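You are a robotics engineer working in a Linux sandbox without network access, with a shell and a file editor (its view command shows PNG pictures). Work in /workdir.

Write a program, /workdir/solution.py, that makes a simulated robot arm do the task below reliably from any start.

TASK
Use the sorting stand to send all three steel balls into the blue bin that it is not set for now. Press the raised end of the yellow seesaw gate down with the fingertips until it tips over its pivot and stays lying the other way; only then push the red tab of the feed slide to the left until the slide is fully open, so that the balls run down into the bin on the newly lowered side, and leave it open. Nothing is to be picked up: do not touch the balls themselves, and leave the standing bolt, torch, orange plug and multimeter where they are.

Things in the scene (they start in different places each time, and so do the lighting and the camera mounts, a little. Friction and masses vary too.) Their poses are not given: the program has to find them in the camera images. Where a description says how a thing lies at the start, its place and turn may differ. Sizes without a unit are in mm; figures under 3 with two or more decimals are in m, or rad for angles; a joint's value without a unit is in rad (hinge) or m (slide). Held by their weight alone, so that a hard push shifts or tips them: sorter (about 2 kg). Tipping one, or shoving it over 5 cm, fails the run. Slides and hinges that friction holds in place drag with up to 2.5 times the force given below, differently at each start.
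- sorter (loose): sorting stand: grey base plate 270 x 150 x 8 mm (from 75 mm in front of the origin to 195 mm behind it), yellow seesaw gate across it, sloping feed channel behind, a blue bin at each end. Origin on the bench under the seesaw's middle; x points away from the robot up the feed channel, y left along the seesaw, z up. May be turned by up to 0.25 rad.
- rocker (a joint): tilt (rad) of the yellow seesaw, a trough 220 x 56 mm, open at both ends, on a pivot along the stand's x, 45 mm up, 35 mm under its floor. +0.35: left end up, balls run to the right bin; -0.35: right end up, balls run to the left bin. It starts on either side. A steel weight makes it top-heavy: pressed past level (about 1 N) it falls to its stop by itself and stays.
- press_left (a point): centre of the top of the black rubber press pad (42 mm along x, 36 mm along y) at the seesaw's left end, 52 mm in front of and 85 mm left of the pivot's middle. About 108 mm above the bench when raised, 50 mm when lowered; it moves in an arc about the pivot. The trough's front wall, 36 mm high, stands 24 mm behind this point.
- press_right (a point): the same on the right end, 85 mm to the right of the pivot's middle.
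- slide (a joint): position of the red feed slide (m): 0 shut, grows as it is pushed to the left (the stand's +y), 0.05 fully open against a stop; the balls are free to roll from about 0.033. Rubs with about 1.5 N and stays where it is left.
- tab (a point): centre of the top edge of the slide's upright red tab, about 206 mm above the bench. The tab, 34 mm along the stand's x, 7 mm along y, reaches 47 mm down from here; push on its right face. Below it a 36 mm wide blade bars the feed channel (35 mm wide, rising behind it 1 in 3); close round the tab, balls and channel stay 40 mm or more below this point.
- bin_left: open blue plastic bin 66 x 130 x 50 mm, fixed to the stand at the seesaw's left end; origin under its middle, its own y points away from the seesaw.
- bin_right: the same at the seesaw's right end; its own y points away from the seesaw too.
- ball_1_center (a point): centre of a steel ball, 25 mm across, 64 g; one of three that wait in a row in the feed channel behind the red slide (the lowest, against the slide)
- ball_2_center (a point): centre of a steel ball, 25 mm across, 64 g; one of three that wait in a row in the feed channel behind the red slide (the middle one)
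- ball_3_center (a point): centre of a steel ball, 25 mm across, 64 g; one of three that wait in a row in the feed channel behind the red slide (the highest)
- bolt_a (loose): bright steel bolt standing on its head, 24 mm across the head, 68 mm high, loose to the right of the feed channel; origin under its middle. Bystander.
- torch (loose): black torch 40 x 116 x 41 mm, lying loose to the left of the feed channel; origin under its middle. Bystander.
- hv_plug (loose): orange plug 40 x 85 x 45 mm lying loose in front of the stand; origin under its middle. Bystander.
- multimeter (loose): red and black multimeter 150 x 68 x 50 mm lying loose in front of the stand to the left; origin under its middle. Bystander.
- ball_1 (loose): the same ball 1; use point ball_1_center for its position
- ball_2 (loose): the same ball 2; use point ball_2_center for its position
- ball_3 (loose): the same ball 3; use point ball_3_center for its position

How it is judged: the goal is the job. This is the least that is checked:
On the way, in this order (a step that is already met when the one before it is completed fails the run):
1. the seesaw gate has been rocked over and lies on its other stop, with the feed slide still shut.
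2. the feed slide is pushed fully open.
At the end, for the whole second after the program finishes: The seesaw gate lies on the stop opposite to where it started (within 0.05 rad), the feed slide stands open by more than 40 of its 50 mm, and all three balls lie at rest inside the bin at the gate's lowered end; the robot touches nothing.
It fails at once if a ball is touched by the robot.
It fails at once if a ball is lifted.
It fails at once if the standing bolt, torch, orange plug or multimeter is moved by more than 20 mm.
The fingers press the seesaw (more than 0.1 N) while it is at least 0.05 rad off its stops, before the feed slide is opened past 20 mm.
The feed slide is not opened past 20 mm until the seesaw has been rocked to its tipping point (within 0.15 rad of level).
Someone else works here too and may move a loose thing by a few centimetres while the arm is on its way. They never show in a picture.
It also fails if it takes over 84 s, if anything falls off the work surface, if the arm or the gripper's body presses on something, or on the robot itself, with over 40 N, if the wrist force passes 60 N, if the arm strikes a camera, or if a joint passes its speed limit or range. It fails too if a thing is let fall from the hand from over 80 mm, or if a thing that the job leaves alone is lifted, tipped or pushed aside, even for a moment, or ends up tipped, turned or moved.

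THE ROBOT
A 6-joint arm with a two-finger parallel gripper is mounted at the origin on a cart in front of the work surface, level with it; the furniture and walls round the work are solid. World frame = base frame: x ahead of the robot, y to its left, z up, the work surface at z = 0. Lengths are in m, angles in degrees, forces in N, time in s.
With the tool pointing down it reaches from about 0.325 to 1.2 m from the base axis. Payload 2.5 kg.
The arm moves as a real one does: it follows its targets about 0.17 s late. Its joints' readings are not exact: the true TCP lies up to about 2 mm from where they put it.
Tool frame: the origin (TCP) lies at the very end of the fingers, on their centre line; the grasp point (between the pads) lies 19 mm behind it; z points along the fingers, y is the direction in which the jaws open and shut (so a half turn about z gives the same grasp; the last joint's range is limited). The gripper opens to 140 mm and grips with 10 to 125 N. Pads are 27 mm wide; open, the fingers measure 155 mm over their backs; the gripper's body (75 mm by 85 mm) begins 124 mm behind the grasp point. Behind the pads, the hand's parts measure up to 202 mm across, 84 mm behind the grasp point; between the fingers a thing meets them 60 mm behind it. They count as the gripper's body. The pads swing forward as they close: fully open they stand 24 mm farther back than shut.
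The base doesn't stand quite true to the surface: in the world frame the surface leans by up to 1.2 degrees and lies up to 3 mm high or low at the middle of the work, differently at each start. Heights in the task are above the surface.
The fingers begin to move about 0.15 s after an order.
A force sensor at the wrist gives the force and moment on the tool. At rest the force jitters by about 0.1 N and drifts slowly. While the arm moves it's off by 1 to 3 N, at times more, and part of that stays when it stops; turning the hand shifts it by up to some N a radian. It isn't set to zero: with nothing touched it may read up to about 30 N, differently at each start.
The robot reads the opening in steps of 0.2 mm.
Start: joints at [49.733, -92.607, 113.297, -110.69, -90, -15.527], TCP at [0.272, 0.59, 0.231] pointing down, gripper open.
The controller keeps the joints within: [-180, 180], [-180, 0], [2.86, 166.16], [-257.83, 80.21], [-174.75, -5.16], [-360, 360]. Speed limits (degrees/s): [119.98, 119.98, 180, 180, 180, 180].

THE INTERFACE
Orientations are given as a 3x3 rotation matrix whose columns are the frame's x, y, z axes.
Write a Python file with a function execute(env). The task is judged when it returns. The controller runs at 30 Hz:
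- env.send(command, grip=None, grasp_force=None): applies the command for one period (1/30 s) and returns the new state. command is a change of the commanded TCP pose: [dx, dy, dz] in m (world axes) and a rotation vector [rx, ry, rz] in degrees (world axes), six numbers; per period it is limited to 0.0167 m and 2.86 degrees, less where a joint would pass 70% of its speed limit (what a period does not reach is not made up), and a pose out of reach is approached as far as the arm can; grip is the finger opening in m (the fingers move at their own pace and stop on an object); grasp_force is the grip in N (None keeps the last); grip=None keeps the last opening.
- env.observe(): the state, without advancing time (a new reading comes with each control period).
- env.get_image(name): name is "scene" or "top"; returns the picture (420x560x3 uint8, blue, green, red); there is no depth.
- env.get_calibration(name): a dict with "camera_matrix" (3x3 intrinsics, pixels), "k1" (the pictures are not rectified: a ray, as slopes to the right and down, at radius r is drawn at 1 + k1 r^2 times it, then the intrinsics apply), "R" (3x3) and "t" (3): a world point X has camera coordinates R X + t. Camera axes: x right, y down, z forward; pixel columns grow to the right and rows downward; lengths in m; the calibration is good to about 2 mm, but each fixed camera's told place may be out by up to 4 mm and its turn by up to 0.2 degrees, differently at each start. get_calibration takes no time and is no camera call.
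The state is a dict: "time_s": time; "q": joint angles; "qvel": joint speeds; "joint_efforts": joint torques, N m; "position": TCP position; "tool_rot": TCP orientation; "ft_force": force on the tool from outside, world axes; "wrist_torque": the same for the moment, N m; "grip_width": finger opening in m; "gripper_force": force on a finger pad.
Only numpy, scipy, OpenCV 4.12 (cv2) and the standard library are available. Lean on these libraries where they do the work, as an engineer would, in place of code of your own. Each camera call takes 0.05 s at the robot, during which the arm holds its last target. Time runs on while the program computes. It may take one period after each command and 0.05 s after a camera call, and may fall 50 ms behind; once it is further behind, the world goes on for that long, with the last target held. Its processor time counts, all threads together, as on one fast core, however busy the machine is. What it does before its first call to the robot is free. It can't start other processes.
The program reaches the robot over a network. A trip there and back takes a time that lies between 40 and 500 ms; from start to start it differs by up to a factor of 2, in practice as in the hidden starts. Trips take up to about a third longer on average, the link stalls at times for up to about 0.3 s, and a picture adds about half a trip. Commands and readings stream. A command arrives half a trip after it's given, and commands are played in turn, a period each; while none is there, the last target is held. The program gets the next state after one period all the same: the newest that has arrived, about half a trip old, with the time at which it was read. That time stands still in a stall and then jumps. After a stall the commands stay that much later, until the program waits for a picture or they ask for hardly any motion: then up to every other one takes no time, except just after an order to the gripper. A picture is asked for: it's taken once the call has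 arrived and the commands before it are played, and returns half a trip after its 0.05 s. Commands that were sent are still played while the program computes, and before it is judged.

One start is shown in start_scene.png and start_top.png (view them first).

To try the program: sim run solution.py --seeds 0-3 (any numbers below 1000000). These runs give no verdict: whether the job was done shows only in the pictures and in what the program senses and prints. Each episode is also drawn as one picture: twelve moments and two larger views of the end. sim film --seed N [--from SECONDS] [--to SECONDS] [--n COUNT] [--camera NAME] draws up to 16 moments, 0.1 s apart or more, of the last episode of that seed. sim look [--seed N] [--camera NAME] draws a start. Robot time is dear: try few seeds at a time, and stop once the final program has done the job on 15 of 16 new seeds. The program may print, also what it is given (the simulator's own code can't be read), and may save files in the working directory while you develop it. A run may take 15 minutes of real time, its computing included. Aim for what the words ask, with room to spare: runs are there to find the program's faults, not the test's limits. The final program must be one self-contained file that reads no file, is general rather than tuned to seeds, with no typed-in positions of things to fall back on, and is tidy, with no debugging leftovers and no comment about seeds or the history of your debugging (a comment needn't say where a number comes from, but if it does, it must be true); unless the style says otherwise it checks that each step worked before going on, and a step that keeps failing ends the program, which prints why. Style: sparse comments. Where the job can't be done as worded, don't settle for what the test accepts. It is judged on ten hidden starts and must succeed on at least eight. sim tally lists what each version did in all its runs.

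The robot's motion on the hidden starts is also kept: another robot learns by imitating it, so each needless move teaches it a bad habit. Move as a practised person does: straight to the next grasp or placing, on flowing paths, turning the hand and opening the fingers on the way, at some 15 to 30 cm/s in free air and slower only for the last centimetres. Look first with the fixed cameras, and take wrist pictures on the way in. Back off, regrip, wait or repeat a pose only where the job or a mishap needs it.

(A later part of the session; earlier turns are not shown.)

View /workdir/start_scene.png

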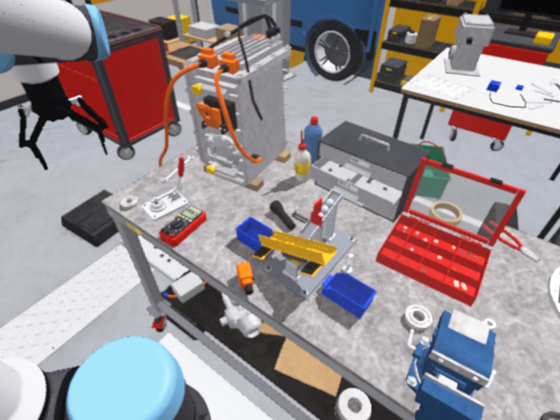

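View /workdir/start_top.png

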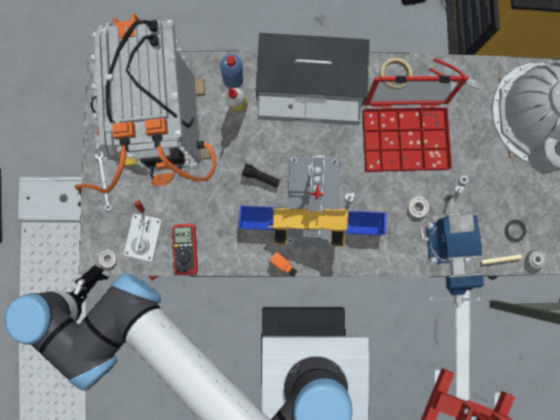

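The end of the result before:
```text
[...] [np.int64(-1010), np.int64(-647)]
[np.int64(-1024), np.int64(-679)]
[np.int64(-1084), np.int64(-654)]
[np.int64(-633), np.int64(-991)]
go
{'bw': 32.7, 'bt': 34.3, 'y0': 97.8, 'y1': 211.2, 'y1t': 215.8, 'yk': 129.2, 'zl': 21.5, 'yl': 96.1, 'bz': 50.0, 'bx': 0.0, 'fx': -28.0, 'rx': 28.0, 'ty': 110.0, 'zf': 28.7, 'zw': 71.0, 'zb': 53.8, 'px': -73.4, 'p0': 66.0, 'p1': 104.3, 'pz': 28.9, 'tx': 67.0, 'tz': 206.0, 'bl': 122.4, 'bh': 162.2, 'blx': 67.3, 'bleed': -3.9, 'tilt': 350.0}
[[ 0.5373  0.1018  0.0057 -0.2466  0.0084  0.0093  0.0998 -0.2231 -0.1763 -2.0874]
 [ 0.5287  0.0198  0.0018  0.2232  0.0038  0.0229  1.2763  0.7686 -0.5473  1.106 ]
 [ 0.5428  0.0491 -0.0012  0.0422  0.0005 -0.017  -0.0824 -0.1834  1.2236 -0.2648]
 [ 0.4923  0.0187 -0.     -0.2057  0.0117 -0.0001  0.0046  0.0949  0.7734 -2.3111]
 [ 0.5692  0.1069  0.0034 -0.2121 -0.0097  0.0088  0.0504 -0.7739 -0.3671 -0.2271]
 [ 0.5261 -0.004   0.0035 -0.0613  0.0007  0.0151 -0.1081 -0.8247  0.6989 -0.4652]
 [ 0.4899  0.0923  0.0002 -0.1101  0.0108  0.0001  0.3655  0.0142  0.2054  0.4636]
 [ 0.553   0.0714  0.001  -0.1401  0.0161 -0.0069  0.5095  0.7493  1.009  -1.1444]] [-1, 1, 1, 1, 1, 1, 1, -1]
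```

```bash
cd /workdir; cat > solution.py <<'E'
"""Tip the seesaw of the sorting stand, then push its feed slide open."""
import itertools

import cv2
import numpy as np
from scipy.ndimage import convolve1d
from scipy.optimize import least_squares
from scipy.spatial.transform import Rotation

cv2.setNumThreads(1)

DT = 1 / 30
CAMERAS = ("scene", "top")
HUES = {"blue": (106, 124), "yellow": (17, 35), "red": (172, 186)}

# Geometry in the stand's frame (m, rad).
PIVOT = np.array([0, 0, 0.045])
TILT_STOP = 0.35
PAD = np.array([-0.052, 0.085, 0.036])  # left pad, from the pivot
TAB = np.array([0.067, 0, 0.206])
TAB_HALF = 0.0035
TRAVEL = 0.05
FINGER_HALF = 0.012  # shut fingertips, from their centre line to a finger's back

# Layout of the fitted parameters; SHIFT is each camera's pointing error in pixels.
X, Y, Z, ROLL, PITCH, YAW, TILT, SLIDE = range(8)
SHIFT = {"scene": slice(8, 10), "top": slice(10, 12)}
FIRST_SPREAD = np.array([0.05, 0.05, 0.003, 0.012, 0.012, 0.2, 0.02, 0.002, 1.1, 1.1, 1.3, 1.3])
LATER_SPREAD = np.array([0.05, 0.05, 1e-5, 1e-5, 1e-5, 0.2, 0.2, 0.02, 0.01, 0.01, 0.01, 0.01])
EDGE_INSET = 0.4  # px by which a colour mask falls short of the true outline


class Failure(Exception):
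    pass


def box(xs, ys, zs):
    return np.array(list(itertools.product(xs, ys, zs))) / 1000


BIN = np.vstack([box((-32, 32), (98, 211), (0,)), box((-34, 34), (127, 216), (50,)),
                 box((-33, 33), (94,), (22,))])
# Convex pieces; the yellow ones are given from the pivot.
PIECES = [
    ("blue", BIN),
    ("blue", BIN * [1, -1, 1]),
    ("yellow", box((-28, 28), (-110, 110), (29, 35))),
    ("yellow", box((-28, -25), (-110, 110), (29, 71))),
    ("yellow", box((25, 28), (-110, 110), (29, 54))),
    ("yellow", box((-74, -28), (65, 105), (28, 31))),
    ("yellow", box((-74, -28), (-105, -65), (28, 31))),
    ("red", box((50, 84), (-3.5, 3.5), (159, 206))),
    ("red", box((65, 69), (-18, 18), (123, 162))),
]
CORNERS = np.vstack([corners for _, corners in PIECES])
PIECE_OF = np.repeat(range(len(PIECES)), [len(corners) for _, corners in PIECES])
COLOUR_OF = np.array([colour for colour, _ in PIECES])[PIECE_OF]


def rocked(points, tilt):
    return Rotation.from_rotvec([tilt, 0, 0]).apply(points) + PIVOT


def to_world(stand, points):
    return Rotation.from_euler("xyz", stand[ROLL:YAW + 1]).apply(points) + stand[:3]


def to_stand(stand, points):
    return Rotation.from_euler("xyz", stand[ROLL:YAW + 1]).apply(points - stand[:3], inverse=True)


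def model_corners(stand):
    corners = CORNERS.copy()
    corners[COLOUR_OF == "yellow"] = rocked(corners[COLOUR_OF == "yellow"], stand[TILT])
    corners[COLOUR_OF == "red", 1] += stand[SLIDE]
    return to_world(stand, corners)


class View:
    """One picture with its calibration and colour masks."""

    def __init__(self, env, name):
        self.name = name
        self.image = env.get_image(name)
        self.cal = env.get_calibration(name)
        hue, saturation, value = cv2.split(cv2.cvtColor(self.image, cv2.COLOR_BGR2HSV))
        chroma = cv2.multiply(saturation, value, scale=1 / 255)
        self.masks = {}
        for colour, (low, high) in HUES.items():
            level = chroma * (((hue >= low) & (hue <= high)) | (hue <= high - 180))
            floor = cv2.convertScaleAbs(cv2.dilate(level, None), alpha=0.4)
            self.masks[colour] = (level > 35) & (level > floor) & (saturation > 70)

    def project(self, points):
        rays = points @ self.cal["R"].T + self.cal["t"]
        rays = rays[..., :2] / rays[..., 2:]
        rays *= 1 + self.cal["k1"] * np.sum(rays ** 2, axis=-1, keepdims=True)
        matrix = self.cal["camera_matrix"]
        return rays * np.diag(matrix)[:2] + matrix[:2, 2]

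    def on_plane(self, pixel, height):
        ray = cv2.undistortPoints(np.reshape(pixel, (1, 1, 2)), self.cal["camera_matrix"],
                                  np.array([self.cal["k1"], 0, 0, 0])).ravel()
        ray = np.append(ray, 1) @ self.cal["R"]
        centre = -self.cal["t"] @ self.cal["R"]
        return centre + ray * (height - centre[2]) / ray[2]

    def corner_pixels(self, stand):
        return self.project(model_corners(stand)) + stand[SHIFT[self.name]]

    def edges(self, colour, stand):
        """Boundary points of a colour near the stand, and the side on which the colour ends."""
        pixels = self.corner_pixels(stand)[COLOUR_OF == colour]
        low = np.maximum(pixels.min(axis=0) - 10, 0).astype(int)
        high = np.maximum(pixels.max(axis=0) + 10, 0).astype(int)
        mask = self.masks[colour][low[1]:high[1], low[0]:high[0]].astype(np.int8)
        points, outward = [], []
        for axis, step in ((1, np.array([1, 0])), (0, np.array([0, 1]))):
            change = np.diff(mask, axis=axis)
            rows, cols = np.nonzero(change)
            points.append(np.column_stack([cols, rows]) + low + step / 2)
            outward.append(-change[rows, cols, None] * step)
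        return np.vstack(points), np.vstack(outward)


def search(views, guess, slides):
    """Coarse match: the place near a guess at which most of the model falls on its own colour."""
    steps = np.arange(-0.07, 0.071, 0.01)
    offsets = np.array(list(itertools.product(steps, steps, [0])))
    blurred = [{colour: cv2.blur(mask.astype(np.uint8) * 255, (3, 3))
                for colour, mask in view.masks.items()} for view in views]
    centres = np.array([CORNERS[PIECE_OF == i].mean(axis=0) for i in PIECE_OF])
    best, best_score = None, -1
    for yaw, tilt in itertools.product(np.arange(-0.36, 0.37, 0.06), (TILT_STOP, -TILT_STOP)):
        stand = guess.copy()
        stand[[YAW, TILT, SLIDE]] = yaw, tilt, 0
        probes = probe_points(stand)
        score = np.zeros(len(offsets))
        for view, masks in zip(views, blurred):
            for colour, points in probes.items():
                pixels = (view.project(points + offsets[:, None]) + stand[SHIFT[view.name]]).astype(np.float32)
                score += cv2.remap(masks[colour], pixels, None, cv2.INTER_NEAREST).sum(axis=1)
        if score.max() > best_score:
            stand[:3] += offsets[score.argmax()]
            best, best_score = stand, score.max()
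    return best, best_score
E
echo
```

```bash
cd /workdir; python3 - <<'E'
s=open('solution.py').read()
s=s[:s.index('def search(')]
s=s.replace('''

def rocked(''','''PROBES = {
    "blue": box((-25, 25), (-205, -175, -145, 145, 175, 205), (40,)),
    "yellow": np.vstack([box((-26,), range(-105, 106, 35), (62,)),
                         box((-10, 20), range(-105, 106, 35), (35,))]),
    "red": np.vstack([box((57, 67, 77), (0,), (175, 198)), box((67,), (-12, 0, 12), (150,))]),
}


def rocked(''')
a=s.index('def model_corners');b=s.index('class View')
s=s[:a]+'''def posed(stand, colour, points):
    """World place of points on the bins (blue), the seesaw (yellow) or the slide (red)."""
    if colour == "yellow":
        points = rocked(points, stand[TILT])
    elif colour == "red":
        points = points + [0, stand[SLIDE], 0]
    return to_world(stand, points)


'''+s[b:]
a=s.index('# Convex pieces');b=s.index('PROBES =')
s=s[:a]+'''# Convex pieces by colour; the yellow ones are given from the pivot.
PIECES = {
    "blue": np.array([BIN, BIN * [1, -1, 1]]),
    "yellow": np.array([box((-28, 28), (-110, 110), (29, 35)),
                        box((-28, -25), (-110, 110), (29, 71)),
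                        box((25, 28), (-110, 110), (29, 54)),
                        box((-74, -28), (65, 105), (28, 31)),
                        box((-74, -28), (-105, -65), (28, 31))]),
    "red": np.array([box((50, 84), (-3.5, 3.5), (159, 206)), box((65, 69), (-18, 18), (123, 162))]),
}
'''+s[b:]
s=s.replace('''    return Rotation.from_rotvec([tilt, 0, 0]).apply(points) + PIVOT''','''    return points @ cv2.Rodrigues(np.array([tilt, 0.0, 0.0]))[0].T + PIVOT''')
s=s.replace('''def to_world(stand, points):
    return Rotation.from_euler("xyz", stand[ROLL:YAW + 1]).apply(points) + stand[:3]


def to_stand(stand, points):
    return Rotation.from_euler("xyz", stand[ROLL:YAW + 1]).apply(points - stand[:3], inverse=True)
''','''def axes(stand):
    return cv2.Rodrigues(stand[ROLL:YAW + 1])[0]


def to_world(stand, points):
    return points @ axes(stand).T + stand[:3]


def to_stand(stand, points):
    return (points - stand[:3]) @ axes(stand)
''')
s=s[:s.index('    def corner_pixels')]
s=s.replace('''    def project(self, points):''','''    def project(self, stand, points):''').replace("+ matrix[:2, 2]\n","+ matrix[:2, 2] + stand[SHIFT[self.name]]\n")
s+='''    def corners(self, stand, colour):
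        return self.project(stand, posed(stand, colour, PIECES[colour]))

    def hits(self, stand, colour, offsets):
        """For each world offset of the stand, how many probe points fall on their colour."""
        pixels = self.project(stand, posed(stand, colour, PROBES[colour]) + offsets[:, None])
        mask = self.masks[colour].view(np.uint8)
        return cv2.remap(mask, pixels.astype(np.float32), None, cv2.INTER_NEAREST).sum(axis=1, dtype=int)

    def match(self, stand, colour, gate):
        """Pair the colour's boundary points with the model's outline where that is within the gate."""
        pieces = self.corners(stand, colour)
        low = np.maximum(pieces.min(axis=(0, 1)) - gate - 1, 0).astype(int)
        high = np.maximum(pieces.max(axis=(0, 1)) + gate + 2, 0).astype(int)
        mask = self.masks[colour][low[1]:high[1], low[0]:high[0]].astype(np.int8)
        points, outward = [], []
        for axis, step in ((1, np.array([1, 0])), (0, np.array([0, 1]))):
            change = np.diff(mask, axis=axis)
            rows, cols = np.nonzero(change)
            points.append(np.column_stack([cols, rows]) + low + step / 2)
            outward.append(-change[rows, cols, None] * step)
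        points, outward = np.vstack(points), np.vstack(outward)

        gap, ends = np.full(len(points), np.inf), np.zeros((len(points), 2), int)
        for index, piece in enumerate(pieces):
            hull = cv2.convexHull(piece.astype(np.float32), returnPoints=False).ravel()
            sides = np.column_stack([hull, np.roll(hull, -1)])
            gaps, _ = side_gaps(piece[sides], points[:, None])
            closer = gaps.max(axis=1) < gap
            gap[closer] = gaps.max(axis=1)[closer]
            ends[closer] = sides[gaps.argmax(axis=1)[closer]] + index * len(piece)
        _, normals = side_gaps(pieces.reshape(-1, 2)[ends], points)
        keep = (np.abs(gap) < gate) & (np.sum(normals * outward, axis=1) > 0)
        return points[keep], ends[keep], gap[keep]


def side_gaps(sides, points):
    """Signed distance of boundary points outside the sides of an outline, and the sides' normals."""
    normals = (sides[:, 1] - sides[:, 0])[:, ::-1] * [1, -1]
    normals /= np.linalg.norm(normals, axis=1, keepdims=True) + 1e-9
    return np.sum((points - sides[:, 0]) * normals, axis=-1) + EDGE_INSET, normals


def search(views, guess):
    """Coarse pose near a guess, with the guess's tilt."""
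    steps = np.arange(-0.07, 0.071, 0.01)
    offsets = np.array(list(itertools.product(steps, steps, [0])))
    found = []
    for yaw in np.arange(-0.42, 0.43, 0.06):
        stand = guess.copy()
        stand[YAW] = yaw
        score = sum(view.hits(stand, colour, offsets) for view in views for colour in ("blue", "yellow"))
        stand[:3] += offsets[score == score.max()].mean(axis=0)
        found.append((score.max(), stand))
    return max(found, key=lambda item: item[0])


def refine(views, stand, prior, spread, gates):
    """Fit the model's outline to the colour boundaries; also counts the points that agree."""
    for gate in gates:
        pairs = [(view, colour, *view.match(stand, colour, gate)) for view in views for colour in PIECES]

        def residuals(scaled):
            trial = prior + scaled * spread
            rows = [scaled]
            for view, colour, points, ends, gap in pairs:
                sides = view.corners(trial, colour).reshape(-1, 2)[ends]
                rows.append(side_gaps(sides, points)[0] / np.hypot(1, 2.5 * gap / gate))
            return np.concatenate(rows)

        stand = prior + spread * least_squares(residuals, (stand - prior) / spread, max_nfev=2).x
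    return stand, sum(np.count_nonzero(np.abs(pair[-1]) < 0.8) for pair in pairs)


def fit_stand(views, guess, spread):
    """Fit both lies of the seesaw, keep the better one, and read the slide."""
    fits = []
    for tilt in (TILT_STOP, -TILT_STOP):
        prior = guess.copy()
        prior[TILT] = tilt
        _, stand = search(views, prior)
        fits.append((*refine(views, stand, prior, spread, (6, 4, 2.5)), prior))
    stand, _, prior = max(fits, key=lambda fit: fit[1])
    stand[SLIDE] = 0
    slides = np.linspace(-0.01, TRAVEL + 0.01, 36)
    score = sum(view.hits(stand, "red", np.outer(slides, axes(stand)[:, 1])) for view in views)
    stand[SLIDE] = slides[score == score.max()].mean()
    return refine(views, stand, prior, spread, (3, 2, 1.5))


def find_stand(env):
    """First look with both cameras, starting from the trough-sized yellow patch that matches best."""
    views = [View(env, name) for name in CAMERAS]
    top = views[CAMERAS.index("top")]
    _, _, stats, centres = cv2.connectedComponentsWithStats(top.masks["yellow"].view(np.uint8))
    found = []
    for area, centre in zip(stats[1:, cv2.CC_STAT_AREA], centres[1:]):
        if 500 < area < 3500:
            guess = np.zeros(len(FIRST_SPREAD))
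            guess[[X, Y]] = top.on_plane(centre, 0.08)[:2]
            found.append(search(views, guess))
    if not found:
        return None, 0
    return fit_stand(views, max(found, key=lambda item: item[0])[1], FIRST_SPREAD)
'''
open('solution.py','w').write(s)
E
cat > off.py <<'E'
import pickle,glob,time,numpy as np,solution as S
np.set_printoptions(suppress=True,precision=4,linewidth=170)
class E:
    def __init__(s,d): s.d=d
    def get_image(s,n): return s.d[n]
    def get_calibration(s,n): return s.d[n+'_c']
for f in sorted(glob.glob('data/c*')):
    e=E(pickle.load(open(f,'rb')));t=time.process_time();st,n=S.find_stand(e);t1=time.process_time()
    print(st,n,round(t1-t,3))
    g=st.copy();g[:2]+=[.03,-.035];g[5]+=.1
    s2,n=S.fit_stand([S.View(e,'scene')],g,S.LATER_SPREAD);print('     ',(s2-st)[:8],n,round(time.process_time()-t1,3))
E
OMP_NUM_THREADS=1 python3 off.py
```

```text
[ 0.536   0.1007  0.0067  0.0096  0.013  -0.2469 -0.3462  0.001   0.1126 -0.1918 -0.5142 -2.3441] 1092 0.192
      [ 0.     -0.0002  0.     -0.     -0.     -0.0021 -0.001   0.0004] 571 0.085
[ 0.5277  0.0197  0.0016 -0.0013  0.027   0.2223  0.3473 -0.0006  1.3787  0.6037 -0.6247  0.9158] 1162 0.183
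      [ 0.0001 -0.0002 -0.     -0.      0.     -0.0016 -0.0009  0.0007] 648 0.082
[ 0.5419  0.0491  0.0002 -0.0017 -0.013   0.0413  0.3626  0.      0.0122  0.0536  1.1138 -0.3959] 1115 0.183
      [ 0.0001 -0.0002 -0.     -0.     -0.     -0.0018 -0.0017  0.0011] 647 0.079
[ 0.4914  0.0185  0.0013  0.0087  0.0063 -0.2066  0.3571 -0.0002 -0.034   0.2422  0.5335 -2.4509] 1158 0.178
      [ 0.     -0.0001  0.     -0.      0.     -0.0022 -0.001   0.0005] 649 0.086
[ 0.5676  0.1064  0.0055 -0.0128  0.0149 -0.2129  0.3694 -0.0003  0.0974 -0.6835 -0.6561 -0.6173] 1116 0.163
      [-0.     -0.0001  0.     -0.      0.     -0.0004 -0.0016  0.0004] 613 0.079
[ 0.5256 -0.004   0.0043  0.0001  0.0179 -0.0618  0.3575  0.0001 -0.0687 -0.6815  0.5906 -0.5292] 1150 0.181
      [ 0.0001 -0.0001  0.     -0.      0.     -0.0017  0.      0.0005] 691 0.082
[ 0.4875  0.0917  0.0013  0.0048  0.0056 -0.1111  0.3662 -0.0007  0.5688 -0.2483 -0.0626 -0.1756] 1138 0.184
      [ 0.     -0.0001 -0.     -0.     -0.     -0.0007  0.001   0.0004] 671 0.083
[ 0.5519  0.0705  0.0013  0.0148 -0.0044 -0.1399 -0.3492  0.      0.5446  0.6227  0.7167 -1.4283] 1049 0.179
      [ 0.0001 -0.0002 -0.     -0.     -0.     -0.0034 -0.002   0.0007] 587 0.084
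```

```bash
cd /workdir; cp solution.py vision.txt; cat > motion.txt <<'E'


class Arm:
    def __init__(self, env):
        self.env = env
        self.state = env.observe()
        self.target = np.array(self.state["position"])
        self.turn = Rotation.from_matrix(self.state["tool_rot"])

    def step(self, target, spin=(0, 0, 0), **grip):
        self.state = self.env.send([*(target - self.target), *spin], **grip)
        self.target = target

    def glide(self, legs, stand=None):
        """Follow (point, speed) legs with rounded corners, squaring the hand to a stand on the way."""
        path = [self.target]
        for point, speed in legs:
            count = max(1, int(np.ceil(np.linalg.norm(point - path[-1]) / speed / DT)))
            path.extend(np.linspace(path[-1], point, count + 1)[1:])
        window = np.hanning(15)[1:-1]
        path = convolve1d(np.pad(path, ((6, 6), (0, 0)), "edge"), window / window.sum(), axis=0, mode="nearest")[1:]
        spin = np.zeros(3)
        if stand is not None:
            turn = Rotation.from_euler("xz", [np.pi, stand[YAW]])
            spin, self.turn = (turn * self.turn.inv()).as_rotvec(degrees=True), turn
        shares = np.hanning(len(path) + 2)[1:-1]
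        for point, share in zip(path, shares / shares.sum()):
            self.step(point, spin * share)


def look(env, stand):
    stand, n = fit_stand([View(env, "scene")], stand, LATER_SPREAD)
    print(round(env.observe()["time_s"],2), stand[:8].round(4), n)
    return stand


def pad(stand, side, tilt, above=0.0):
    return to_world(stand, rocked(PAD * [1, side, 1], side * tilt) + [-0.004, 0, above])


def execute(env):
    np.set_printoptions(suppress=True)
    arm = Arm(env)
    stand, n = find_stand(env)
    print(stand.round(4), n)
    side = np.sign(stand[TILT])
    arm.step(arm.target, grip=0.0, grasp_force=30)
    arm.glide([(pad(stand, side, TILT_STOP, 0.06), 0.25)], stand)
    stand = look(env, stand)
    arm.glide([(pad(stand, side, TILT_STOP, 0.018), 0.15), (pad(stand, side, TILT_STOP), 0.06),
               (pad(stand, side, 0), 0.06), (pad(stand, side, -0.17), 0.06)], stand)
    y = -TAB_HALF - FINGER_HALF
    def tab(s, dx=0, dz=0): return to_world(stand, TAB + [dx, y + s, -0.02 + dz])
    arm.glide([(pad(stand, side, -0.17, 0.10), 0.2), (tab(-0.025, -0.06, 0.005), 0.2), (tab(-0.025), 0.15)])
    stand = look(env, stand)
    arm.glide([(tab(-0.012), 0.08), (tab(0.044), 0.03)])
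    for i in range(20): arm.step(arm.target)
    f0 = arm.state["ft_force"]
    for s in np.arange(0.044, 0.06, 0.004 * DT):
        arm.step(tab(s))
        if (f0 - arm.state["ft_force"]) @ axes(stand)[:, 1] > 5: break
    print("end", s)
    arm.glide([(tab(0.035), 0.08), (tab(0.025, -0.02, 0.07), 0.15)])
    for i in range(3):
        stand = look(env, stand)
        View(env, "top")
        for i in range(20): arm.step(arm.target)
E
cat vision.txt motion.txt > solution.py
cat > devtail.txt <<'E'


_execute = execute
def execute(env):
    import pickle, time
    log = {'s': [], 'im': [], 'cal': {n: env.get_calibration(n) for n in CAMERAS}, 'fits': []}
    global fit_stand
    orig = fit_stand
    def fs(*a):
        r = orig(*a); log['fits'].append((len(log['s']), r)); return r
    fit_stand = fs
    class W:
        def send(s, c, **k):
            r = env.send(c, **k); log['s'].append((np.array(c), r)); return r
        def observe(s): return env.observe()
        def get_calibration(s, n): return env.get_calibration(n)
        def get_image(s, n):
            i = env.get_image(n); log['im'].append((n, len(log['s']), i, env.observe())); return i
    log['s0'] = env.observe()
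    try: _execute(W())
    finally:
        f = 'data/r%d.pkl' % int(time.time() * 1000); print(f)
        for k, (st, n) in log['fits']: print(k, np.array2string(st[:8], precision=4, suppress_small=True, max_line_width=200), n)
        pickle.dump(log, open(f, 'wb'))
E
cat solution.py devtail.txt > dev.py; sim run dev.py --seeds 0-1
```

```text
seed 0: ran (23.65 s, 0.55 s of it while the program computed)
  peaks (forces smoothed over 0.04 s; joint_speed as a share of its limit): {'wrist_N': 6.99, 'joint_speed': 0.27}
  printed:
    [ 0.536   0.1007  0.0067  0.0096  0.013  -0.2469 -0.3462  0.001   0.1126
     -0.1918 -0.5142 -2.3441] 1092
    4.38 [ 0.5358  0.1006  0.0067  0.0096  0.013  -0.2499 -0.3488  0.0011] 544
    8.54 [ 0.536   0.1004  0.0067  0.0096  0.013  -0.2491  0.3541  0.002 ] 599
    end 0.05986666666666657
    17.5 [ 0.5364  0.1015  0.0067  0.0096  0.013  -0.2477  0.3556  0.052 ] 588
    19.22 [ 0.5364  0.1016  0.0067  0.0096  0.013  -0.247   0.357   0.0518] 587
    20.92 [ 0.5365  0.1016  0.0067  0.0096  0.013  -0.2476  0.3576  0.0519] 596
    data/r1799222019524.pkl
    0 [ 0.536   0.1007  0.0067  0.0096  0.013  -0.2469 -0.3462  0.001 ] 1092
    83 [ 0.5358  0.1006  0.0067  0.0096  0.013  -0.2499 -0.3488  0.0011] 544
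    191 [ 0.536   0.1004  0.0067  0.0096  0.013  -0.2491  0.3541  0.002 ] 599
    441 [ 0.5364  0.1015  0.0067  0.0096  0.013  -0.2477  0.3556  0.052 ] 588
    461 [ 0.5364  0.1016  0.0067  0.0096  0.013  -0.247   0.357   0.0518] 587
    481 [ 0.5365  0.1016  0.0067  0.0096  0.013  -0.2476  0.3576  0.0519] 596
seed 1: ran (23.28 s, 0.59 s of it while the program computed)
  peaks (forces smoothed over 0.04 s; joint_speed as a share of its limit): {'wrist_N': 6.15, 'joint_speed': 0.27}
  printed:
    [ 0.5277  0.0197  0.0016 -0.0013  0.027   0.2223  0.3473 -0.0006  1.3787
      0.6037 -0.6247  0.9158] 1162
    4.1 [ 0.5278  0.0196  0.0016 -0.0013  0.027   0.2204  0.3456  0.    ] 629
    8.55 [ 0.5276  0.0191  0.0016 -0.0013  0.027   0.2211 -0.3427  0.0006] 593
    end 0.05986666666666657
    17.42 [ 0.5269  0.0263  0.0016 -0.0013  0.027   0.2374 -0.3409  0.0503] 583
    19.05 [ 0.5269  0.0263  0.0016 -0.0013  0.027   0.2372 -0.3408  0.0504] 584
    20.62 [ 0.5269  0.0263  0.0016 -0.0013  0.027   0.2373 -0.3408  0.0504] 583
    data/r1799222021387.pkl
    0 [ 0.5277  0.0197  0.0016 -0.0013  0.027   0.2223  0.3473 -0.0006] 1162
    80 [ 0.5278  0.0196  0.0016 -0.0013  0.027   0.2204  0.3456  0.    ] 629
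    198 [ 0.5276  0.0191  0.0016 -0.0013  0.027   0.2211 -0.3427  0.0006] 593
    448 [ 0.5269  0.0263  0.0016 -0.0013  0.027   0.2374 -0.3409  0.0503] 583
    468 [ 0.5269  0.0263  0.0016 -0.0013  0.027   0.2372 -0.3408  0.0504] 584
    488 [ 0.5269  0.0263  0.0016 -0.0013  0.027   0.2373 -0.3408  0.0504] 583
seed 0 drawn, picture: /workdir/pics/film_10_0.png
seed 1 drawn, picture: /workdir/pics/film_10_1.png
2 run
```

```bash
cd /workdir; python3 -c "import matplotlib" ; cat > pl.py <<'E'
import pickle,sys,cv2,numpy as np,solution as S
rows=[];ims=[]
for f in sys.argv[1:]:
    L=pickle.load(open(f,'rb'));st=L['fits'][1][1][0]
    t=np.array([s['time_s'] for c,s in L['s']]);P=S.to_stand(st,np.array([s['position'] for c,s in L['s']]));F=np.array([s['ft_force'] for c,s in L['s']]);F=(F-L['s0']['ft_force'])@S.axes(st)
    im=np.full((500,1900,3),255,'u1');k=1900/t[-1]
    for v in range(-8,9,2): cv2.line(im,(0,250-v*28),(1900,250-v*28),(220,)*3);cv2.putText(im,str(v),(0,250-v*28),0,.4,0)
    for v in range(int(t[-1])): cv2.line(im,(int(v*k),0),(int(v*k),500),(220,)*3);cv2.putText(im,str(v),(int(v*k),490),0,.4,0)
    for j,c in enumerate([(0,0,255),(0,160,0),(255,0,0)]): cv2.polylines(im,[np.c_[t*k,250-F[:,j]*28].astype('i4')],False,c)
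    cv2.polylines(im,[np.c_[t*k,250-P[:,1]*2800].astype('i4')],False,(0,0,0))
    cv2.polylines(im,[np.c_[t*k,250-(P[:,2]-.1)*2800*.5].astype('i4')],False,(200,0,200))
    rows.append(im)
    I=L['im'][2:];I=I[:4]+I[-2:]
    ims.append(cv2.hconcat([cv2.resize(i[2][130:330,215:405],None,fx=1.75,fy=1.75,interpolation=cv2.INTER_CUBIC) for i in I]))
cv2.imwrite('z.png',cv2.vconcat(rows));cv2.imwrite('z2.png',cv2.vconcat(ims))
E
python3 pl.py data/r*
```

View /workdir/z.png

View /workdir/z2.png

View /workdir/pics/film_10_1.png

```text
Traceback (most recent call last):
  File "<string>", line 1, in <module>
    import matplotlib
ModuleNotFoundError: No module named 'matplotlib'
```

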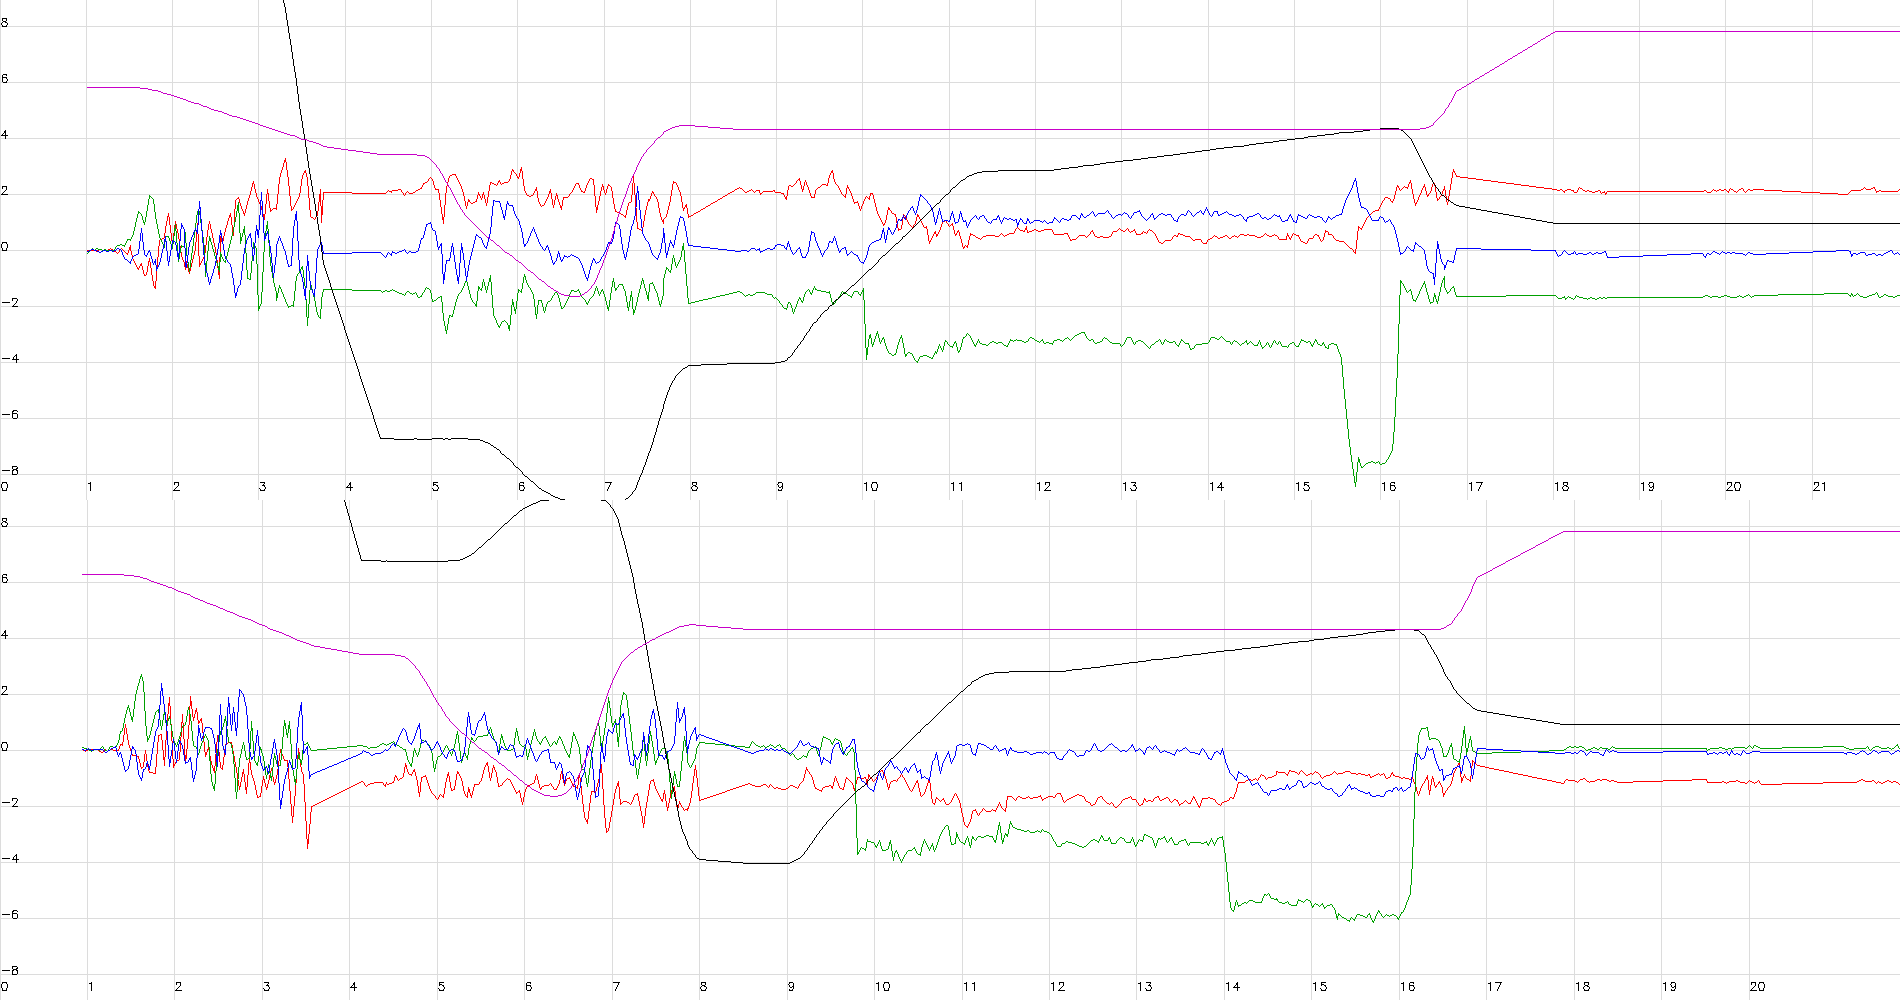

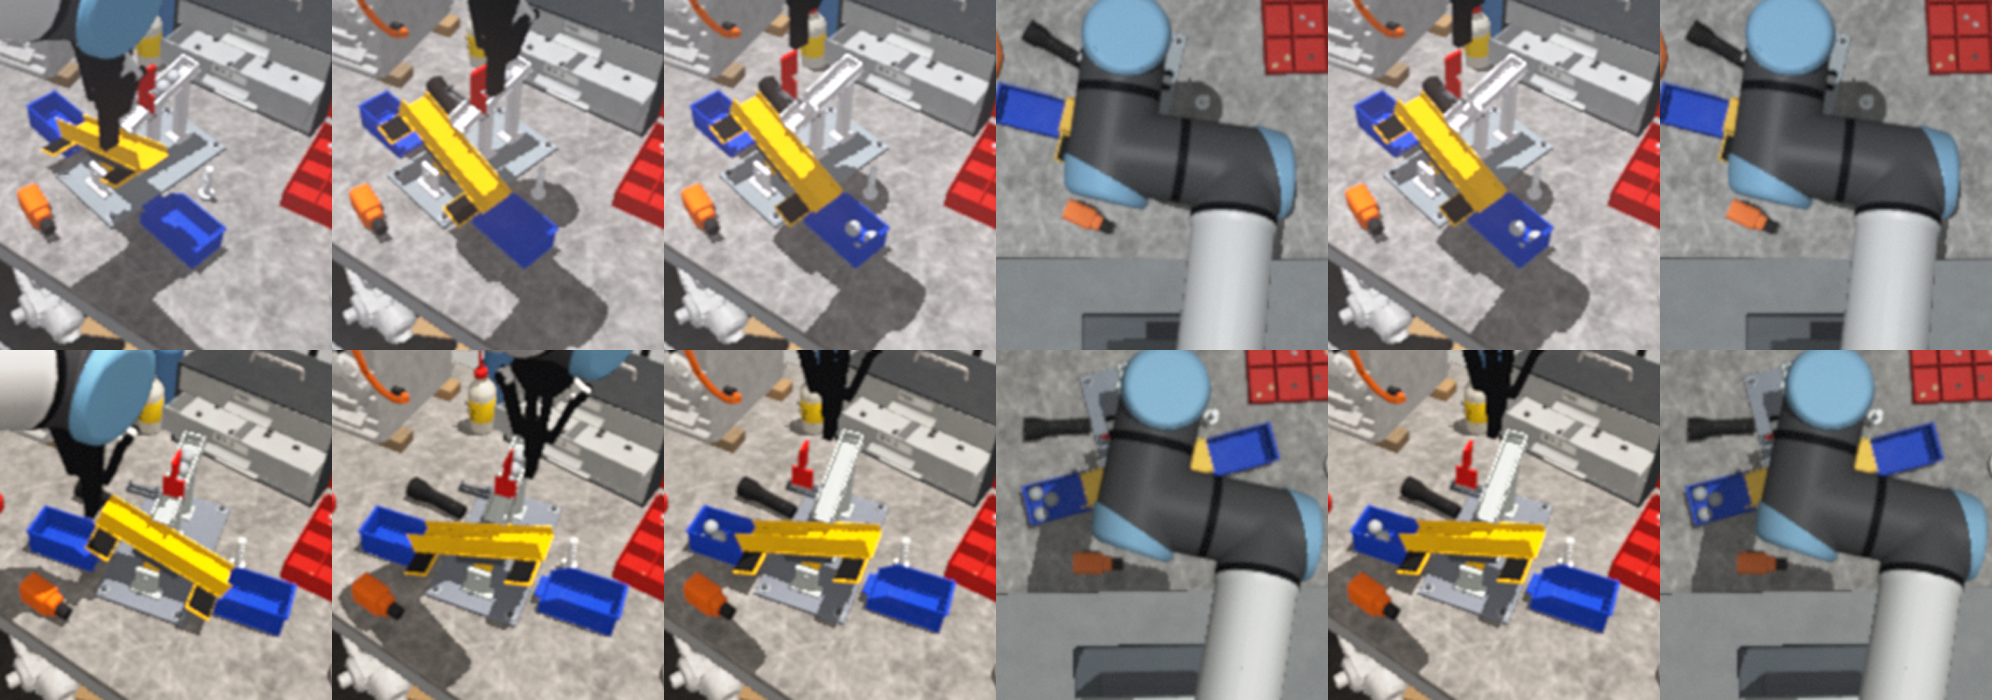

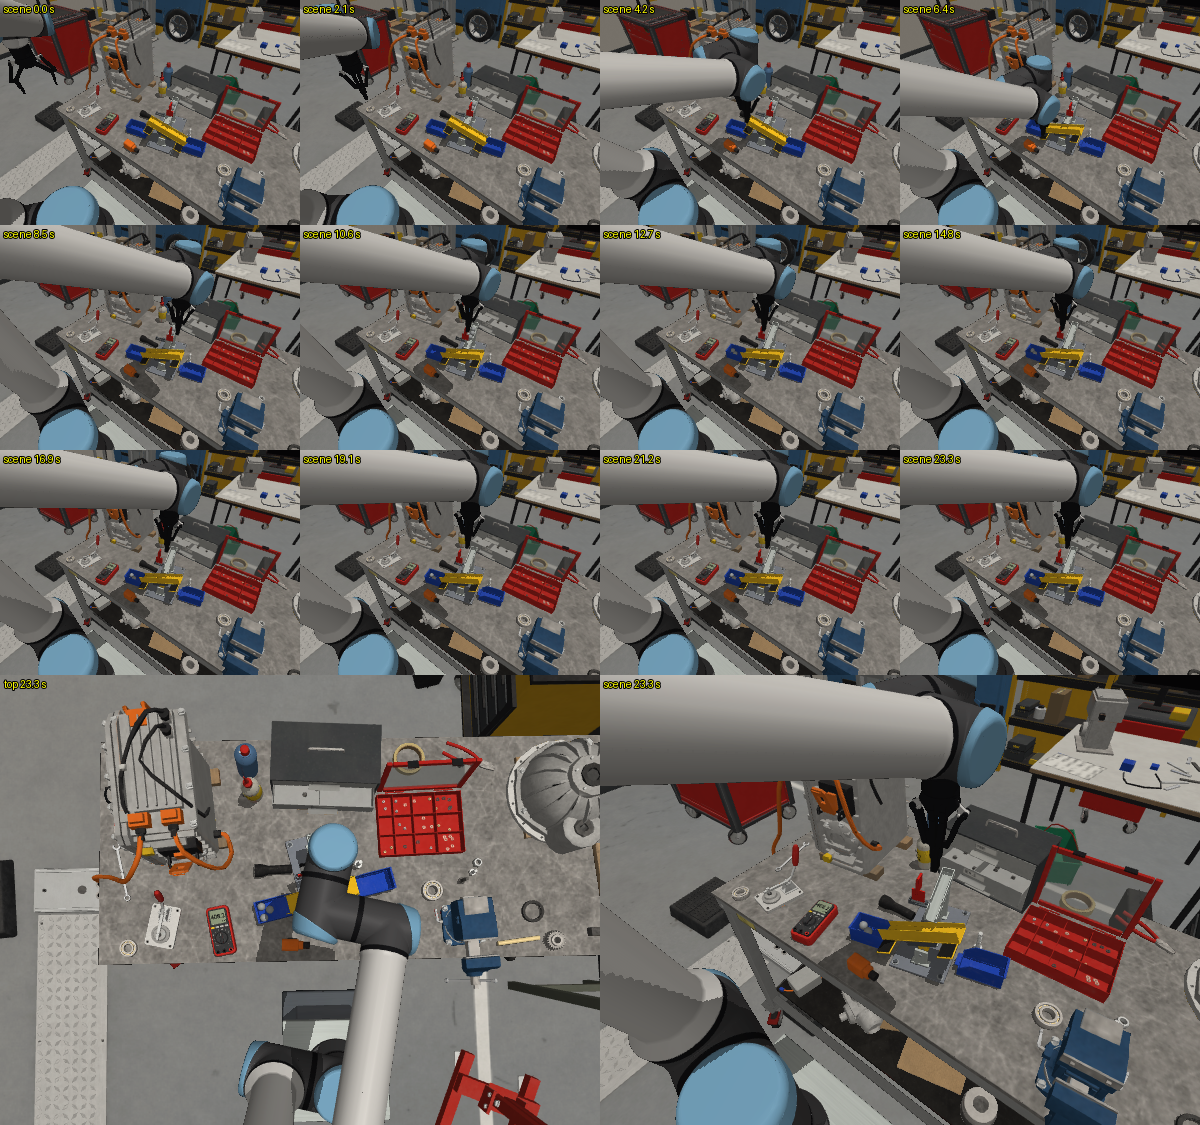

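```bash
cd /workdir; python3 - <<'E'
s=open('vision.txt').read()
s=s.replace('''TAB_HALF = 0.0035
TRAVEL = 0.05
FINGER_HALF = 0.012  # shut fingertips, from their centre line to a finger's back
''','''TRAVEL = 0.05
BIN_MOUTH = np.array([[-0.027, 0.135, 0.05], [0.027, 0.135, 0.05], [0.027, 0.208, 0.05], [-0.027, 0.208, 0.05]])

# Motion (m, m/s, rad, N).
FAST, NEAR, PRESS, PUSH = 0.25, 0.15, 0.06, 0.035
HOVER = 0.06  # over the raised pad, which clears the trough's walls
PAST_LEVEL = 0.17
PUSH_POINT = TAB + [0, -0.0115, -0.02]  # TCP when the shut fingers touch the shut tab
RUN_UP = 0.02
FORCE_LIMIT = 12
TRIES = 3
''')
s=s.replace("EDGE_INSET = 0.4  # px by which a colour mask falls short of the true outline\n","EDGE_INSET = 0.4  # px by which a colour mask falls short of the true outline\nMIN_AGREEING = 300  # boundary points per picture\n")
a=s.index('def find_stand')
s=s[:a]+'''def find_stand(env):
    """First look with both cameras, starting from the trough-sized yellow patch that matches best."""
    for _ in range(TRIES):
        views = [View(env, "scene"), View(env, "top")]
        top = views[1]
        _, _, stats, centres = cv2.connectedComponentsWithStats(top.masks["yellow"].view(np.uint8))
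        found = []
        for area, centre in zip(stats[1:, cv2.CC_STAT_AREA], centres[1:]):
            if 500 < area < 3500:
                guess = np.zeros(len(FIRST_SPREAD))
                guess[[X, Y]] = top.on_plane(centre, 0.08)[:2]
                found.append(search(views, guess))
        if found:
            stand, agreeing = fit_stand(views, max(found, key=lambda item: item[0])[1], FIRST_SPREAD)
            if agreeing >= MIN_AGREEING * len(views):
                return stand
    raise Failure("the sorting stand was not found")


def look_again(env, stand):
    """Update place, seesaw and slide from the scene camera, which sees under the arm."""
    for _ in range(TRIES):
        update, agreeing = fit_stand([View(env, "scene")], stand, LATER_SPREAD)
        if agreeing >= MIN_AGREEING:
            return update
    raise Failure("lost sight of the sorting stand")


def steel_in_bin(env, stand, side):
    """Mask of the colourless pixels in a bin; from above, the forearm hides the right one."""
    view = View(env, "top" if side > 0 else "scene")
    outline = view.project(stand, to_world(stand, BIN_MOUTH * [1, side, 1]))
    mouth = cv2.fillConvexPoly(np.zeros(view.image.shape[:2], np.uint8), np.rint(outline).astype(np.int32), 1)
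    return (mouth > 0) & (cv2.cvtColor(view.image, cv2.COLOR_BGR2HSV)[..., 1] < 110)


class Arm:
    """Keeps the commanded pose and streams smooth moves."""

    def __init__(self, env):
        self.env = env
        self.state = env.observe()
        self.target = np.array(self.state["position"])
        self.turn = Rotation.from_matrix(self.state["tool_rot"])

    def step(self, target, spin=(0, 0, 0)):
        self.state = self.env.send(np.append(target - self.target, spin))
        self.target = target

    def shut_fingers(self):
        self.state = self.env.send(np.zeros(6), grip=0.0, grasp_force=30)

    def hold(self, seconds):
        for _ in range(round(seconds / DT)):
            self.step(self.target)

    def glide(self, legs, yaw=None, guarded=False):
        """Follow (point, speed) legs with rounded corners, turning the hand to yaw on the way.

        A guarded move ends early when the hand meets something hard.
        """
        path = [self.target]
        for point, speed in legs:
            count = max(1, int(np.ceil(np.linalg.norm(point - path[-1]) / speed / DT)))
            path.extend(np.linspace(path[-1], point, count + 1)[1:])
        window = np.hanning(17)[1:-1]
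        path = np.pad(path, ((len(window) // 2,), (0,)), "edge")
        path = convolve1d(path, window / window.sum(), axis=0, mode="nearest")[1:]
        turn = self.turn if yaw is None else Rotation.from_euler("xz", [np.pi, yaw])
        spin = (turn * self.turn.inv()).as_rotvec(degrees=True)
        shares = np.hanning(len(path) + 2)[1:-1]
        free = self.env.observe()["ft_force"]
        for point, share in zip(path, shares / shares.sum()):
            self.step(point, spin * share)
            self.turn = Rotation.from_rotvec(spin * share, degrees=True) * self.turn
            if guarded and np.linalg.norm(self.state["ft_force"] - free) > FORCE_LIMIT:
                return


def at_pad(stand, side, tilt, above=0.0):
    """TCP on the pad that a positive tilt raises, a little forward to stay off the trough's wall."""
    return to_world(stand, rocked(PAD * [1, side, 1], side * tilt) + [-0.004, 0, above])


def at_tab(stand, along, ahead=0.0, above=0.0):
    return to_world(stand, PUSH_POINT + [-ahead, along, above])


def tip_seesaw(env, arm, stand, side):
    """Press the raised pad along its arc past level; ends beside the tab."""
    way_in = []
    for _ in range(TRIES):
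        arm.glide(way_in + [(at_pad(stand, side, TILT_STOP, HOVER), FAST)], stand[YAW])
        seen = look_again(env, stand)
        moved = np.linalg.norm(seen[:3] - stand[:3]) > 0.008
        stand = seen
        if env.observe()["grip_width"] > 0.005:
            raise Failure("the fingers did not shut")
        legs = [(at_pad(stand, side, TILT_STOP, HOVER - 0.008), NEAR)] if moved else []
        legs.append((at_pad(stand, side, TILT_STOP, 0.018), NEAR))
        legs += [(at_pad(stand, side, tilt), PRESS) for tilt in (TILT_STOP, 0, -PAST_LEVEL)]
        arm.glide(legs, stand[YAW], guarded=True)

        rise = 0.075 if side * to_stand(stand, arm.target)[Z] else 0
        in_front = at_tab(stand, -RUN_UP - 0.005, ahead=0.055)
        arm.glide([(arm.target + [0, 0, 0.075], FAST), (in_front, FAST), (at_tab(stand, -RUN_UP), NEAR)])
        stand = look_again(env, stand)
        if abs(stand[TILT] + side * TILT_STOP) < 0.08:
            return stand
        way_in = [(in_front, NEAR)]
    raise Failure("the seesaw does not stay tipped over")


def first_touch(samples):
    """Where the resisting force steps up in a list of (stroke, force), or None."""
    if len(samples) < 9:
        return None
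    stroke, force = np.transpose(samples)
    splits = range(4, len(force) - 3)
    split = min(splits, key=lambda k: k * force[:k].var() + (len(force) - k) * force[k:].var())
    if np.median(force[split:]) - np.median(force[:split]) < 0.9:
        return None
    return stroke[split - 1:split + 1].mean()


def push_tab(arm, stand):
    """Push the slide up to its stop.

    Force readings come too late to halt at the stop without shoving the stand, so the stroke is
    measured from where the fingers are felt to meet the tab.
    """
    left = axes(stand)[:, 1]
    origin = at_tab(stand, 0)
    opened = np.clip(stand[SLIDE], 0, TRAVEL) if stand[SLIDE] > 0.005 else 0.0
    start = arm.target
    stroke = begin = (start - origin) @ left
    free = arm.env.observe()["ft_force"]
    samples, speed, end, resting = {}, 0.0, TRAVEL, 0
    while resting < 5 and np.linalg.norm(arm.state["ft_force"] - free) < FORCE_LIMIT:
        remaining = max(end - stroke, 0)
        speed = min(PUSH, speed + 0.2 * DT, np.sqrt(0.2 * remaining), remaining / DT)
        stroke += speed * DT
        resting = resting + 1 if remaining < 1e-5 else 0
        aside = (start - origin - begin * left) * max(0, 1 - (stroke - begin) / 0.01)
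        arm.step(origin + stroke * left + aside)
        reached = (arm.state["position"] - origin) @ left
        if abs(reached - opened) < 0.015:
            samples[arm.state["time_s"]] = reached, -arm.state["ft_force"] @ left
            touch = first_touch(list(samples.values()))
            end = TRAVEL if touch is None else touch - opened + TRAVEL + 0.0005
    return stroke


def open_slide(env, arm, stand):
    """Push from beside the tab; ends clear above it."""
    for attempt in range(TRIES):
        if attempt:
            beside = stand[SLIDE] - RUN_UP
            arm.glide([(at_tab(stand, beside, above=0.04), NEAR), (at_tab(stand, beside), PRESS)], stand[YAW])
        stroke = push_tab(arm, stand)
        arm.glide([(at_tab(stand, stroke - 0.012, above=0.005), NEAR),
                   (at_tab(stand, stroke - 0.02, above=0.07), NEAR)])
        stand = look_again(env, stand)
        if stand[SLIDE] > TRAVEL - 0.004:
            return stand
    raise Failure(f"the slide is only {stand[SLIDE] * 1000:.0f} mm open")


def await_balls(env, arm, stand, side):
    """Wait until steel shows in the bin and has stopped moving."""
    before = steel_in_bin(env, stand, side)
    for _ in range(12):
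        arm.hold(0.4)
        now = steel_in_bin(env, stand, side)
        if now.sum() >= 15 and (now ^ before).sum() <= 0.15 * now.sum():
            return
        before = now
    raise Failure("no balls were seen to come to rest in the bin")


def execute(env):
    try:
        stand = find_stand(env)
        side = np.sign(stand[TILT])  # the raised end: 1 left, -1 right
        arm = Arm(env)
        arm.shut_fingers()
        stand = tip_seesaw(env, arm, stand, side)
        stand = open_slide(env, arm, stand)
        await_balls(env, arm, stand, side)
        print(f"Done: the balls ran into the {'left' if side > 0 else 'right'} bin.")
    except Failure as reason:
        print(f"Stopped: {reason}.")
'''
s=s.replace("        rise = 0.075 if side * to_stand(stand, arm.target)[Z] else 0\n","")
s=s.replace('''def to_stand(stand, points):
    return (points - stand[:3]) @ axes(stand)


''','').replace('CAMERAS = ("scene", "top")\n','')
open('solution.py','w').write(s)
E
cat > devtail.txt <<'E'


_execute = execute
def execute(env):
    import pickle, time
    log = {'s': [], 'im': [], 'cal': {n: env.get_calibration(n) for n in ('scene','top')}, 'fits': [], 'post': []}
    global fit_stand, push_tab, steel_in_bin
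    orig, op, osb = fit_stand, push_tab, steel_in_bin
    def fs(*a):
        r = orig(*a); log['fits'].append((len(log['s']), (r[0].copy(), r[1]))); return r
    def pt(*a):
        r = op(*a); print('stroke', round(r*1000,1)); return r
    last=[]
    def sb(*a):
        r = osb(*a); print('steel', round(env.observe()['time_s'],1), r.sum(), (r^last[-1]).sum() if last else '', end=' | '); last.append(r); return r
    fit_stand, push_tab, steel_in_bin = fs, pt, sb
    class W:
        def send(s, c, **k):
            r = env.send(c, **k); log['s'].append((np.array(c), r)); return r
        def observe(s): return env.observe()
        def get_calibration(s, n): return env.get_calibration(n)
        def get_image(s, n):
            i = env.get_image(n); log['im'].append((n, len(log['s']), i, env.observe())); return i
    log['s0'] = env.observe()
    try:
        _execute(W())
        st = log['fits'][-1][1][0]; side = -np.sign(st[TILT])
        for i in range(2):
            sb(env, st, side)
        a = Arm(env); a.glide([(np.array([.36,.42,.33]), .3)]); a.hold(.2)
        log['post'].append(env.get_image('top')); print()
    finally:
        f = 'data/r%d.pkl' % int(time.time() * 1000); print(f)
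        for k, (st, n) in log['fits']: print(k, np.array2string(st[:8], precision=4, suppress_small=True, max_line_width=200), n)
        pickle.dump(log, open(f, 'wb'))
E
mkdir -p old; mv data/r* old/; cat solution.py devtail.txt > dev.py; sim run dev.py --seeds 2-5
```

```text
seed 2: ran (20.64 s, 0.45 s of it while the program computed)
  peaks (forces smoothed over 0.04 s; joint_speed as a share of its limit): {'wrist_N': 3.3, 'joint_speed': 0.28}
  printed:
    stroke 47.7
    steel 13.8 176  | steel 14.9 176 0 | Done: the balls ran into the left bin.
    steel 15.6 176 0 | steel 16.2 177 3 | 
    data/r1799222199211.pkl
    0 [ 0.4914  0.0185  0.0013  0.0087  0.0063 -0.2066  0.3571 -0.0002] 1158
    79 [ 0.4913  0.0184  0.0013  0.0087  0.0063 -0.2089  0.3549  0.0003] 622
    190 [ 0.4913  0.0187  0.0013  0.0087  0.0063 -0.2085 -0.3465  0.0001] 551
    290 [ 0.4912  0.019   0.0013  0.0087  0.0063 -0.2108 -0.3453  0.0502] 614
seed 3: ran (19.48 s, 0.46 s of it while the program computed)
  peaks (forces smoothed over 0.04 s; joint_speed as a share of its limit): {'wrist_N': 4.41, 'joint_speed': 0.26}
  printed:
    stroke 50.2
    steel 13.3 99  | steel 14.3 101 2 | Done: the balls ran into the left bin.
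    steel 14.8 101 0 | steel 15.3 100 1 | 
    data/r1799222195672.pkl
    0 [ 0.5419  0.0491  0.0002 -0.0017 -0.013   0.0413  0.3626  0.    ] 1115
    78 [ 0.5419  0.0491  0.0002 -0.0017 -0.013   0.0404  0.3629  0.0009] 615
    189 [ 0.5416  0.0491  0.0002 -0.0017 -0.013   0.0368 -0.3486 -0.0003] 590
    291 [ 0.5415  0.0497  0.0002 -0.0017 -0.013   0.0363 -0.3503  0.0495] 589
seed 4: ran (18.15 s, 0.47 s of it while the program computed)
  peaks (forces smoothed over 0.04 s; joint_speed as a share of its limit): {'wrist_N': 3.6, 'joint_speed': 0.25}
  printed:
    stroke 53.0
    steel 12.5 150  | steel 13.3 149 1 | Done: the balls ran into the left bin.
    steel 13.8 150 1 | steel 14.2 148 2 | 
    data/r1799222196745.pkl
    0 [ 0.5676  0.1064  0.0055 -0.0128  0.0149 -0.2129  0.3694 -0.0003] 1116
    73 [ 0.5676  0.1062  0.0055 -0.0128  0.0149 -0.2133  0.368   0.0004] 578
    183 [ 0.5675  0.1065  0.0055 -0.0128  0.0149 -0.2146 -0.3496  0.0005] 542
    288 [ 0.5675  0.1069  0.0055 -0.0128  0.0149 -0.2151 -0.3504  0.0498] 544
seed 5: ran (19.9 s, 0.46 s of it while the program computed)
  peaks (forces smoothed over 0.04 s; joint_speed as a share of its limit): {'wrist_N': 4.33, 'joint_speed': 0.27}
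  printed:
    stroke 48.3
    steel 13.6 169  | steel 14.6 169 0 | Done: the balls ran into the left bin.
    steel 15.2 169 2 | steel 15.8 169 2 | 
    data/r1799222197819.pkl
    0 [ 0.4875  0.0917  0.0013  0.0048  0.0056 -0.1111  0.3662 -0.0007] 1138
    71 [ 0.4873  0.0915  0.0013  0.0048  0.0056 -0.11    0.367  -0.0005] 647
    183 [ 0.4875  0.0922  0.0013  0.0048  0.0056 -0.1131 -0.3448 -0.0005] 565
    284 [ 0.4875  0.0925  0.0013  0.0048  0.0056 -0.1116 -0.3389  0.0487] 624
seed 2 drawn, picture: /workdir/pics/film_14_2.png
seed 3 drawn, picture: /workdir/pics/film_14_3.png
seed 4 drawn, picture: /workdir/pics/film_14_4.png
seed 5 drawn, picture: /workdir/pics/film_14_5.png
4 run
```

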